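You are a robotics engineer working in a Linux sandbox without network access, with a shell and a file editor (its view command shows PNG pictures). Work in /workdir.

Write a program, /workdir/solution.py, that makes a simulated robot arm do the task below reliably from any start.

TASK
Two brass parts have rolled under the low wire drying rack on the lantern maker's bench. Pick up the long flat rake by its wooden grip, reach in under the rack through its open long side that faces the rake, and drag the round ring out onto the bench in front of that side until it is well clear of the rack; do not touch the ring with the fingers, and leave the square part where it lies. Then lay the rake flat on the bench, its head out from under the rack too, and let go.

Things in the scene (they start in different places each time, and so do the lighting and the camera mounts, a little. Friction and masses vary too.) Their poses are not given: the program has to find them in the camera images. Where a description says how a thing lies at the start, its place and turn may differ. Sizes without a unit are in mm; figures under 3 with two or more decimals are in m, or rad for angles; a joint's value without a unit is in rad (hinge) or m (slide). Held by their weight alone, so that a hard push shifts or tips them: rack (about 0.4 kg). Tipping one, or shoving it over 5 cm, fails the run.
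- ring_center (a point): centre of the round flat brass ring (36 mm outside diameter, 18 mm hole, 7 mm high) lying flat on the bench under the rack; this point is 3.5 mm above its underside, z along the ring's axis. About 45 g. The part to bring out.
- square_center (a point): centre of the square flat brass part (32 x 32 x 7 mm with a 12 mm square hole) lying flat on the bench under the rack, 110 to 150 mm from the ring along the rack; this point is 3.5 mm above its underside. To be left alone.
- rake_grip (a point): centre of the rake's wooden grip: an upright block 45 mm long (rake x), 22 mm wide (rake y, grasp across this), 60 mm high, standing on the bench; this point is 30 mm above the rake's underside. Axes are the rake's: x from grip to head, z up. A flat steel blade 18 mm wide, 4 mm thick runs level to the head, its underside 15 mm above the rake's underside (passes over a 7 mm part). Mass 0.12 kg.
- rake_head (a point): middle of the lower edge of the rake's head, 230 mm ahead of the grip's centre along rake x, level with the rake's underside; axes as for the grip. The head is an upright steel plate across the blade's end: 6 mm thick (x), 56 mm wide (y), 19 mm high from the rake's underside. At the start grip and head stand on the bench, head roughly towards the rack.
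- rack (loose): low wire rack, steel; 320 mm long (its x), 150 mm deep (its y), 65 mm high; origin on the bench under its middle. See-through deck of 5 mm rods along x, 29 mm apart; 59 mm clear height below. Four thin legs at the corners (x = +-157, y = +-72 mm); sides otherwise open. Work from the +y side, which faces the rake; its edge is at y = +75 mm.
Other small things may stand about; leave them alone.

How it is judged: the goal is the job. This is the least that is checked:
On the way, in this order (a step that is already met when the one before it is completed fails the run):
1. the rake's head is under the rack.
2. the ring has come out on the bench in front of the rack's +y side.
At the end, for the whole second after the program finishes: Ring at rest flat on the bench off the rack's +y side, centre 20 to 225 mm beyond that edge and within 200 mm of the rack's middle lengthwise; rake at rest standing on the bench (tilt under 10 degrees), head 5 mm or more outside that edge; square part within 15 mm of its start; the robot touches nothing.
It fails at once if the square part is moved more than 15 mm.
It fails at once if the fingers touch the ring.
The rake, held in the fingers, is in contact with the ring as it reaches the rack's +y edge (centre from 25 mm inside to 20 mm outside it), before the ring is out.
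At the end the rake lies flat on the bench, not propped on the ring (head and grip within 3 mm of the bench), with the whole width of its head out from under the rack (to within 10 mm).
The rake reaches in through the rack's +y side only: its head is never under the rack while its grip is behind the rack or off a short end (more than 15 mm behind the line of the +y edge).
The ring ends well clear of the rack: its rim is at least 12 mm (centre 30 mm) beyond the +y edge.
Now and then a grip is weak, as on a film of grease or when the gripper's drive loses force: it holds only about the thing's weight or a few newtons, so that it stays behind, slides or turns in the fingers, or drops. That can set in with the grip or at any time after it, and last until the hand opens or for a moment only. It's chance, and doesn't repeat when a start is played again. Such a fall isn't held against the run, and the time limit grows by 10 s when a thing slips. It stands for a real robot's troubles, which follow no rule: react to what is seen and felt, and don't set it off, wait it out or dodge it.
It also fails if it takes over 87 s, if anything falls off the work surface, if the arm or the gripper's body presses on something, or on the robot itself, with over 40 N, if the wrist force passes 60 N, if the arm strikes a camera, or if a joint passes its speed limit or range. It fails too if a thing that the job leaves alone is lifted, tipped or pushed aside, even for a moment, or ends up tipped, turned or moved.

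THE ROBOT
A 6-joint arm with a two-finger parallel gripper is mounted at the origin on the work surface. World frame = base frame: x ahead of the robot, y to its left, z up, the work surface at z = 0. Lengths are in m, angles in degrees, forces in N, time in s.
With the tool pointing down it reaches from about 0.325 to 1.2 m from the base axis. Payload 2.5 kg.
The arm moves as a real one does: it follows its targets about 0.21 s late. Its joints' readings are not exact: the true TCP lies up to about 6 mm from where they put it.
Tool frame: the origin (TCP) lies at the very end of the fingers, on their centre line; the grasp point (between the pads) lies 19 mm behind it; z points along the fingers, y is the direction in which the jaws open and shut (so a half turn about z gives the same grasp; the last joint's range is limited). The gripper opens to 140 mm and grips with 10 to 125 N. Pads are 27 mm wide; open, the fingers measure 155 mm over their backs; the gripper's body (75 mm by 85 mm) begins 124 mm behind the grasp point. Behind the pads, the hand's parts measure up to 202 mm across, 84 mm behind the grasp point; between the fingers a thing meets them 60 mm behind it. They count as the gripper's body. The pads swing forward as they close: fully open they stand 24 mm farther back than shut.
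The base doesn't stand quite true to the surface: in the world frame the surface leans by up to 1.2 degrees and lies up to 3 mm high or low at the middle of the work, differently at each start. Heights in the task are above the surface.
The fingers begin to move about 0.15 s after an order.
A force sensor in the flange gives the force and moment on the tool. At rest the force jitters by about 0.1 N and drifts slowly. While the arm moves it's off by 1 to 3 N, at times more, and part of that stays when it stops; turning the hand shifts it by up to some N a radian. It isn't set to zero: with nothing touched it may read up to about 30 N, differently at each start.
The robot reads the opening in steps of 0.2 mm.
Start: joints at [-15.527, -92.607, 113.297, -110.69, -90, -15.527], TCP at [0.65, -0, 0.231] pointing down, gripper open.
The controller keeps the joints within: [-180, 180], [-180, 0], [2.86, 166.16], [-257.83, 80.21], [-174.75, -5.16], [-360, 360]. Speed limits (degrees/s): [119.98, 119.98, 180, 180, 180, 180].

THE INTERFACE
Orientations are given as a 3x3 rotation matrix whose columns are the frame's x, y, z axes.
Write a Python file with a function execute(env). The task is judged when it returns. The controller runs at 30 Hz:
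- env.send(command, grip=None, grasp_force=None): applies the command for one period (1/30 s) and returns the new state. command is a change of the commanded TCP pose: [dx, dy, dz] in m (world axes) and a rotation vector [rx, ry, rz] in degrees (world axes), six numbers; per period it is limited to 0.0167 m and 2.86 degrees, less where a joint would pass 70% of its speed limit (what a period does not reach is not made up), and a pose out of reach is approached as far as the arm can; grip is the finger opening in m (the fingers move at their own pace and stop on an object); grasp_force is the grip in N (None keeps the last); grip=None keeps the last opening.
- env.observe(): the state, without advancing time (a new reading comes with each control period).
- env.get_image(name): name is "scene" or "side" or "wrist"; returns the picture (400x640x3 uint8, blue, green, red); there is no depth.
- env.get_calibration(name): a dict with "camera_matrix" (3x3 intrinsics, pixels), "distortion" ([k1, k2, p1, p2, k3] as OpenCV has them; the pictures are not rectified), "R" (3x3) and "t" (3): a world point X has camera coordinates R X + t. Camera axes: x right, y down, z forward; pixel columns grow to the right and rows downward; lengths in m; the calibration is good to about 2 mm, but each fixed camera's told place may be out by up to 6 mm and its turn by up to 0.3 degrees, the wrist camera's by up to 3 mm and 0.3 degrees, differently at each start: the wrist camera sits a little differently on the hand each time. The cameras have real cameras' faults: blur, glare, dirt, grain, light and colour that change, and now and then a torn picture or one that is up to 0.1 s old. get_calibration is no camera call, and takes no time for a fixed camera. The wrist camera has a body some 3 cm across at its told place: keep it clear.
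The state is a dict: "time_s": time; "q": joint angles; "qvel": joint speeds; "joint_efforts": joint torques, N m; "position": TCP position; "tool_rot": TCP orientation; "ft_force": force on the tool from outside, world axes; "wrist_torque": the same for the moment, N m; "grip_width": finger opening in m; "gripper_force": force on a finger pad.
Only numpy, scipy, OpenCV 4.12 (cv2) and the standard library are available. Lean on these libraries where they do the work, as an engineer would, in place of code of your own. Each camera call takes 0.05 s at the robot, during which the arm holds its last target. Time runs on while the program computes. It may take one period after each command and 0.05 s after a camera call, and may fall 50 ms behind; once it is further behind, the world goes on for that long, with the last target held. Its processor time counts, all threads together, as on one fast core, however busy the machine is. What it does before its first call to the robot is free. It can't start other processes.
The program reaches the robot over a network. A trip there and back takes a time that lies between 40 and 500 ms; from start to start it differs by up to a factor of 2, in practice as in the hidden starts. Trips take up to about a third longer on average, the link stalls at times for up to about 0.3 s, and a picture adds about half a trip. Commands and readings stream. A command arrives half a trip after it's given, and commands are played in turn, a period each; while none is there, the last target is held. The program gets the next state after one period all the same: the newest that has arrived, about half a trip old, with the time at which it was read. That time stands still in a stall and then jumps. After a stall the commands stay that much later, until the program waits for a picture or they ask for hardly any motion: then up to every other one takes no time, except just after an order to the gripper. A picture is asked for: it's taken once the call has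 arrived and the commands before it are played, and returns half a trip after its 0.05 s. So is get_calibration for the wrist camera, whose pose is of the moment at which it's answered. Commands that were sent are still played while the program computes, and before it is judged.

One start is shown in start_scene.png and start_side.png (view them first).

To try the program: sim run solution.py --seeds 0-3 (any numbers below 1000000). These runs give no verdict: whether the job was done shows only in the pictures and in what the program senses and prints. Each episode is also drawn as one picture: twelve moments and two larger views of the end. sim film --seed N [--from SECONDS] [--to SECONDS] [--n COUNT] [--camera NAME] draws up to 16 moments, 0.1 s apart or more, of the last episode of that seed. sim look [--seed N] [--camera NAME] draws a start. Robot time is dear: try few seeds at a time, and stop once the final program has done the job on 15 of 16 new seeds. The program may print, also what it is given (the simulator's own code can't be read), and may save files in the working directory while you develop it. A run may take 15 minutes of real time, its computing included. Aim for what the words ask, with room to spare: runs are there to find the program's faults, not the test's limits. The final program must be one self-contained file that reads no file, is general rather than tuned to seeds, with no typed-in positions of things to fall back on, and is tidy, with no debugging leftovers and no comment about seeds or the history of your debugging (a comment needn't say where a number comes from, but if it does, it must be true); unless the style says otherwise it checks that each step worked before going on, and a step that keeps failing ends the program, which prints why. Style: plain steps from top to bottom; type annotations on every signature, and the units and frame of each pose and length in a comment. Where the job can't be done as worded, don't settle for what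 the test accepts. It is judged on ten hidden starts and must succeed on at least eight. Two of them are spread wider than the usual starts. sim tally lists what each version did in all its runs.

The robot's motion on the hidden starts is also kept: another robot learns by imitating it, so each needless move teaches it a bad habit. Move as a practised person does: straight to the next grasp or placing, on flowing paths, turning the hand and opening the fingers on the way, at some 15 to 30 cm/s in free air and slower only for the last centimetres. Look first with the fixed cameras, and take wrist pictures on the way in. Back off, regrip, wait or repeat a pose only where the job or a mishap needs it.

View /workdir/start_scene.png

View /workdir/start_side.png

```bash
cd /workdir; ls -la; sim --help; sim run --help; sim look --help; sim film --help; nproc; python3 -c "import cv2,scipy,numpy;print(cv2.__version__,scipy.__version__,numpy.__version__)"
```

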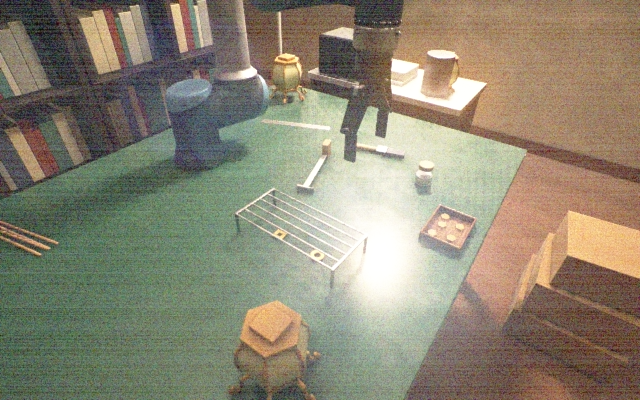

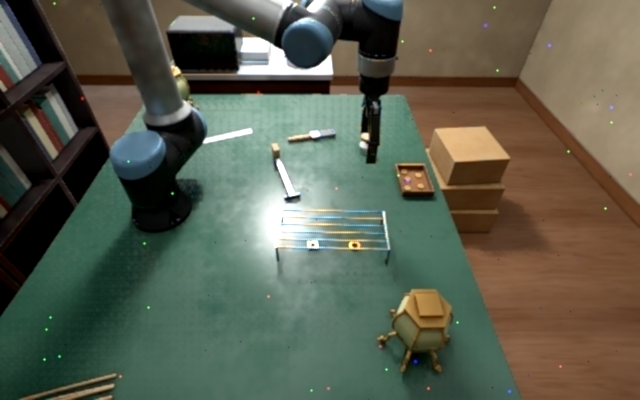

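```text
total 828
drwxr-xr-x  3 agent agent   4096 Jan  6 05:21 .
drwxr-xr-x 23 root  root    4096 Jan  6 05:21 ..
drwxr-xr-x  2 agent agent   4096 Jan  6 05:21 pics
-rw-r--r--  1 agent agent 539521 Jan  1  1970 start_scene.png
-rw-r--r--  1 agent agent 294178 Jan  1  1970 start_side.png
usage: sim [-h] {run,look,film,tally} ...

positional arguments:
  {run,look,film,tally}

options:
  -h, --help            show this help message and exit
usage: sim run [-h] [--seeds SEEDS] [--film] program

positional arguments:
  program

options:
  -h, --help     show this help message and exit
  --seeds SEEDS
  --film
usage: sim look [-h] [--seed SEED] [--camera CAMERA]

options:
  -h, --help       show this help message and exit
  --seed SEED
  --camera CAMERA
usage: sim film [-h] [--seed SEED] [--from START] [--to STOP] [--n N]
                [--camera CAMERA]

options:
  -h, --help       show this help message and exit
  --seed SEED
  --from START
  --to STOP
  --n N
  --camera CAMERA
4
4.12.0 1.16.1 2.3.5
```

```bash
cd /workdir; for s in 0 1 2; do sim look --seed $s; done; sim look --seed 0 --camera wrist; ls -la pics; sim tally
```

```text
picture: /workdir/pics/look_1.png
picture: /workdir/pics/look_2.png
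picture: /workdir/pics/look_3.png
picture: /workdir/pics/look_4.png
total 1448
drwxr-xr-x 2 agent agent   4096 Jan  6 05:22 .
drwxr-xr-x 3 agent agent   4096 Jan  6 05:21 ..
-rw-r--r-- 1 agent agent 509647 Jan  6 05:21 look_1.png
-rw-r--r-- 1 agent agent 318794 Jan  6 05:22 look_2.png
-rw-r--r-- 1 agent agent 320520 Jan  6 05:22 look_3.png
-rw-r--r-- 1 agent agent 317024 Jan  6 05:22 look_4.png
no runs yet
```

View /workdir/pics/look_1.png

View /workdir/pics/look_2.png

View /workdir/pics/look_3.png

View /workdir/pics/look_4.png

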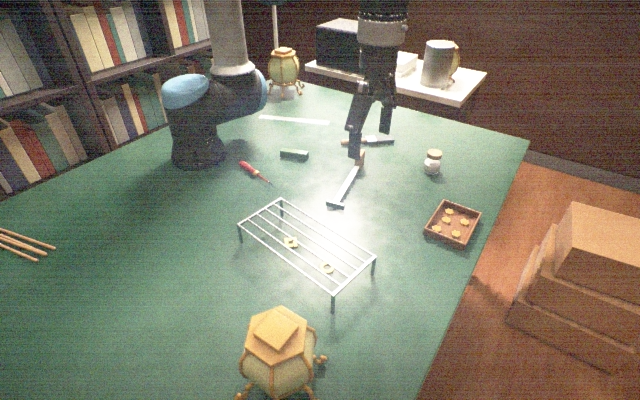

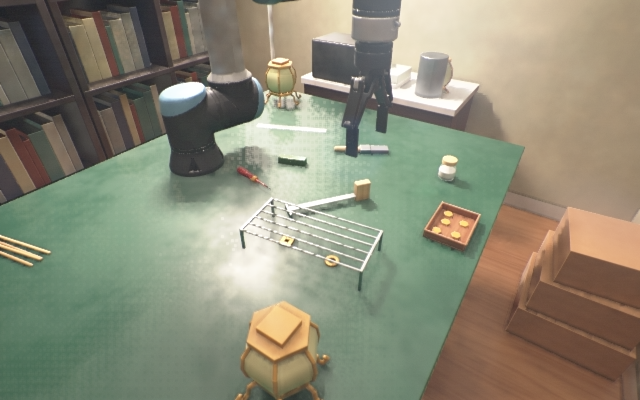

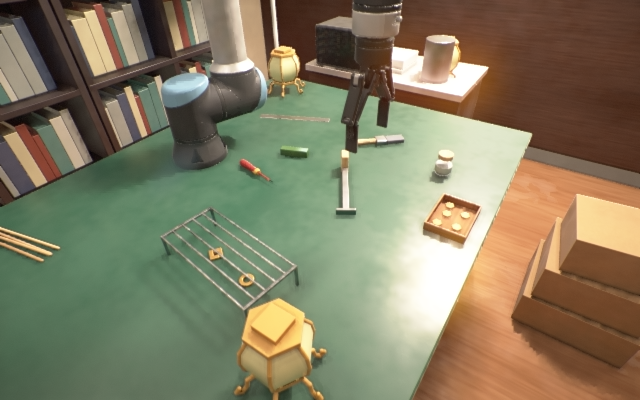

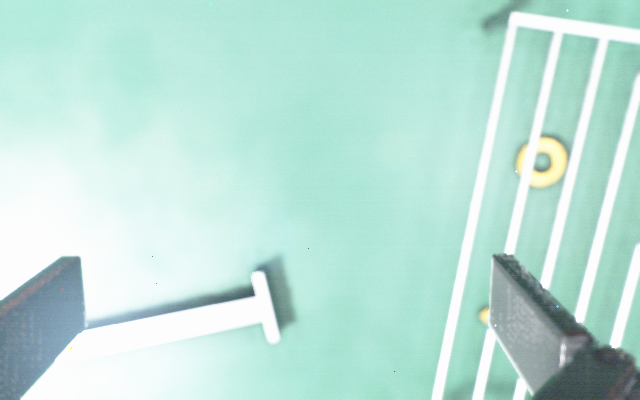

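```bash
cd /workdir; mkdir -p data dev; cat > dev/collect.py <<'E'
import numpy as np, pickle, time, os, glob
def execute(env):
    n=len(glob.glob('/workdir/data/s_*.pkl'))
    out={'state':env.observe(),'shots':[]}
    for name in ['scene','side','wrist','scene','side']:
        t0=env.observe()['time_s']
        im=env.get_image(name); c=env.get_calibration(name)
        s=env.observe()
        out['shots'].append((name,im,c,s))
        print(name,t0,s['time_s'])
    np.set_printoptions(precision=4,suppress=True)
    for sh in out['shots'][:3]: print(sh[0],sh[2], -np.array(sh[2]['R']).T@np.array(sh[2]['t']))
    print(out['state'])
    pickle.dump(out,open('/workdir/data/s_%d.pkl'%n,'wb'))
E
time sim run dev/collect.py --seeds 0-1; ls data pics
```

```text
seed 0: ran (5.14 s)
  peaks (forces smoothed over 0.04 s; joint_speed as a share of its limit): {'wrist_N': 0.03, 'joint_speed': 0.0}
  printed:
    scene 0.0 0.475
    side 0.475 1.1583
    wrist 1.1583 2.2667
    scene 2.2667 2.95
    side 2.95 3.6333
    scene {'camera_matrix': array([[360.275 ,   0.    , 318.4167],
           [  0.    , 359.8333, 201.2833],
           [  0.    ,   0.    ,   1.    ]]), 'distortion': array([-0.0535,  0.0622,  0.    ,  0.0009, -0.0204]), 'R': array([[ 0.8278,  0.561 ,  0.0068],
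           [ 0.348 , -0.504 , -0.7905],
           [-0.4401,  0.6567, -0.6124]]), 't': array([-0.4234, -0.1509,  1.2801])} [ 0.9663 -0.6792  0.6675]
    side {'camera_matrix': array([[363.3556,   0.    , 319.5   ],
           [  0.    , 363.3556, 199.5   ],
           [  0.    ,   0.    ,   1.    ]]), 'distortion': array([-0.05,  0.06,  0.  ,  0.  ,  0.  ]), 'R': array([[ 0.9995, -0.0327,  0.0052],
           [-0.0181, -0.6713, -0.7409],
           [ 0.0277,  0.7404, -0.6716]]), 't': array([-0.535 ,  0.0304,  1.178 ])} [ 0.5026 -0.8693  0.8164]
    wrist {'camera_matrix': array([[606.6,   0. , 328.2],
           [  0. , 606.6, 203.1],
           [  0. ,   0. ,   1. ]]), 'distortion': array([0.0331, 0.    , 0.    , 0.    , 0.    ]), 'R': array([[-0.0005, -1.    ,  0.0008],
           [-0.9739,  0.0007,  0.2268],
           [-0.2268, -0.0006, -0.9739]]), 't': array([-0.016 ,  0.6042,  0.6086])} [ 0.7265 -0.016   0.4558]
    {'time_s': 0.0, 'q': array([ -15.5275,  -92.6074,  113.2974, -110.6896,  -90.0003,  -15.5281]), 'qvel': array([ 0.0804, -0.0604, -0.2115, -0.05  , -0.2021,  0.0125]), 'joint_efforts': array([ -0.5339, -40.1466, -44.8089,  -4.3051,  -0.0391,   0.0081]), 'position': array([ 0.65  , -0.    ,  0.2312]), 'tool_rot': array([[ 1.,  0., -0.],
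           [ 0., -1., -0.],
           [-0.,  0., -1.]]), 'ft_force': array([  6.6297,  12.2062, -20.4112]), 'wrist_torque': array([ 0.2317, -0.1696, -0.0251]), 'gripper_force': 0.0, 'grip_width': 0.14012}
seed 1: ran (4.47 s)
  peaks (forces smoothed over 0.04 s; joint_speed as a share of its limit): {'wrist_N': 0.03, 'joint_speed': 0.0}
  printed:
    scene 0.0 0.4
    side 0.4 0.9667
    wrist 0.9667 1.875
    scene 1.875 2.4417
    side 2.4417 3.0
    scene {'camera_matrix': array([[360.275 ,   0.    , 318.4167],
           [  0.    , 359.8333, 201.2833],
           [  0.    ,   0.    ,   1.    ]]), 'distortion': array([-0.0535,  0.0622,  0.    ,  0.0009, -0.0204]), 'R': array([[ 0.8346,  0.5509, -0.0085],
           [ 0.3137, -0.4879, -0.8146],
           [-0.4529,  0.6771, -0.58  ]]), 't': array([-0.4296, -0.1342,  1.2787])} [ 0.9798 -0.6947  0.6287]
    side {'camera_matrix': array([[363.3556,   0.    , 319.5   ],
           [  0.    , 363.3556, 199.5   ],
           [  0.    ,   0.    ,   1.    ]]), 'distortion': array([-0.05,  0.06,  0.  ,  0.  ,  0.  ]), 'R': array([[ 0.9977, -0.0565, -0.0374],
           [-0.066 , -0.6881, -0.7226],
           [ 0.0151,  0.7235, -0.6902]]), 't': array([-0.5306,  0.0597,  1.1828])} [ 0.5155 -0.8446  0.8397]
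    wrist {'camera_matrix': array([[606.6,   0. , 328.2],
           [  0. , 606.6, 203.1],
           [  0. ,   0. ,   1. ]]), 'distortion': array([0.0331, 0.    , 0.    , 0.    , 0.    ]), 'R': array([[-0.0005, -1.    ,  0.0008],
           [-0.9739,  0.0007,  0.2268],
           [-0.2268, -0.0006, -0.9739]]), 't': array([-0.016 ,  0.6042,  0.6086])} [ 0.7265 -0.016   0.4558]
    {'time_s': 0.0, 'q': array([ -15.5271,  -92.6069,  113.2967, -110.69  ,  -90.0001,  -15.5269]), 'qvel': array([-0.0295,  0.0343, -0.1309, -0.0324,  0.2161,  0.15  ]), 'joint_efforts': array([ -0.2918, -39.1758, -45.0128,  -4.331 ,   0.0216,   0.0189]), 'position': array([ 0.65  , -0.    ,  0.2312]), 'tool_rot': array([[ 1., -0.,  0.],
           [-0., -1., -0.],
           [ 0.,  0., -1.]]), 'ft_force': array([  1.6696, -12.0188,  -5.2736]), 'wrist_torque': array([-0.0246,  0.0828, -0.1804]), 'gripper_force': 0.0, 'grip_width': 0.14012}
2 run
data:
s_0.pkl

pics:
look_1.png
look_2.png
look_3.png
look_4.png

real	0m5.156s
user	0m0.017s
sys	0m0.008s
```

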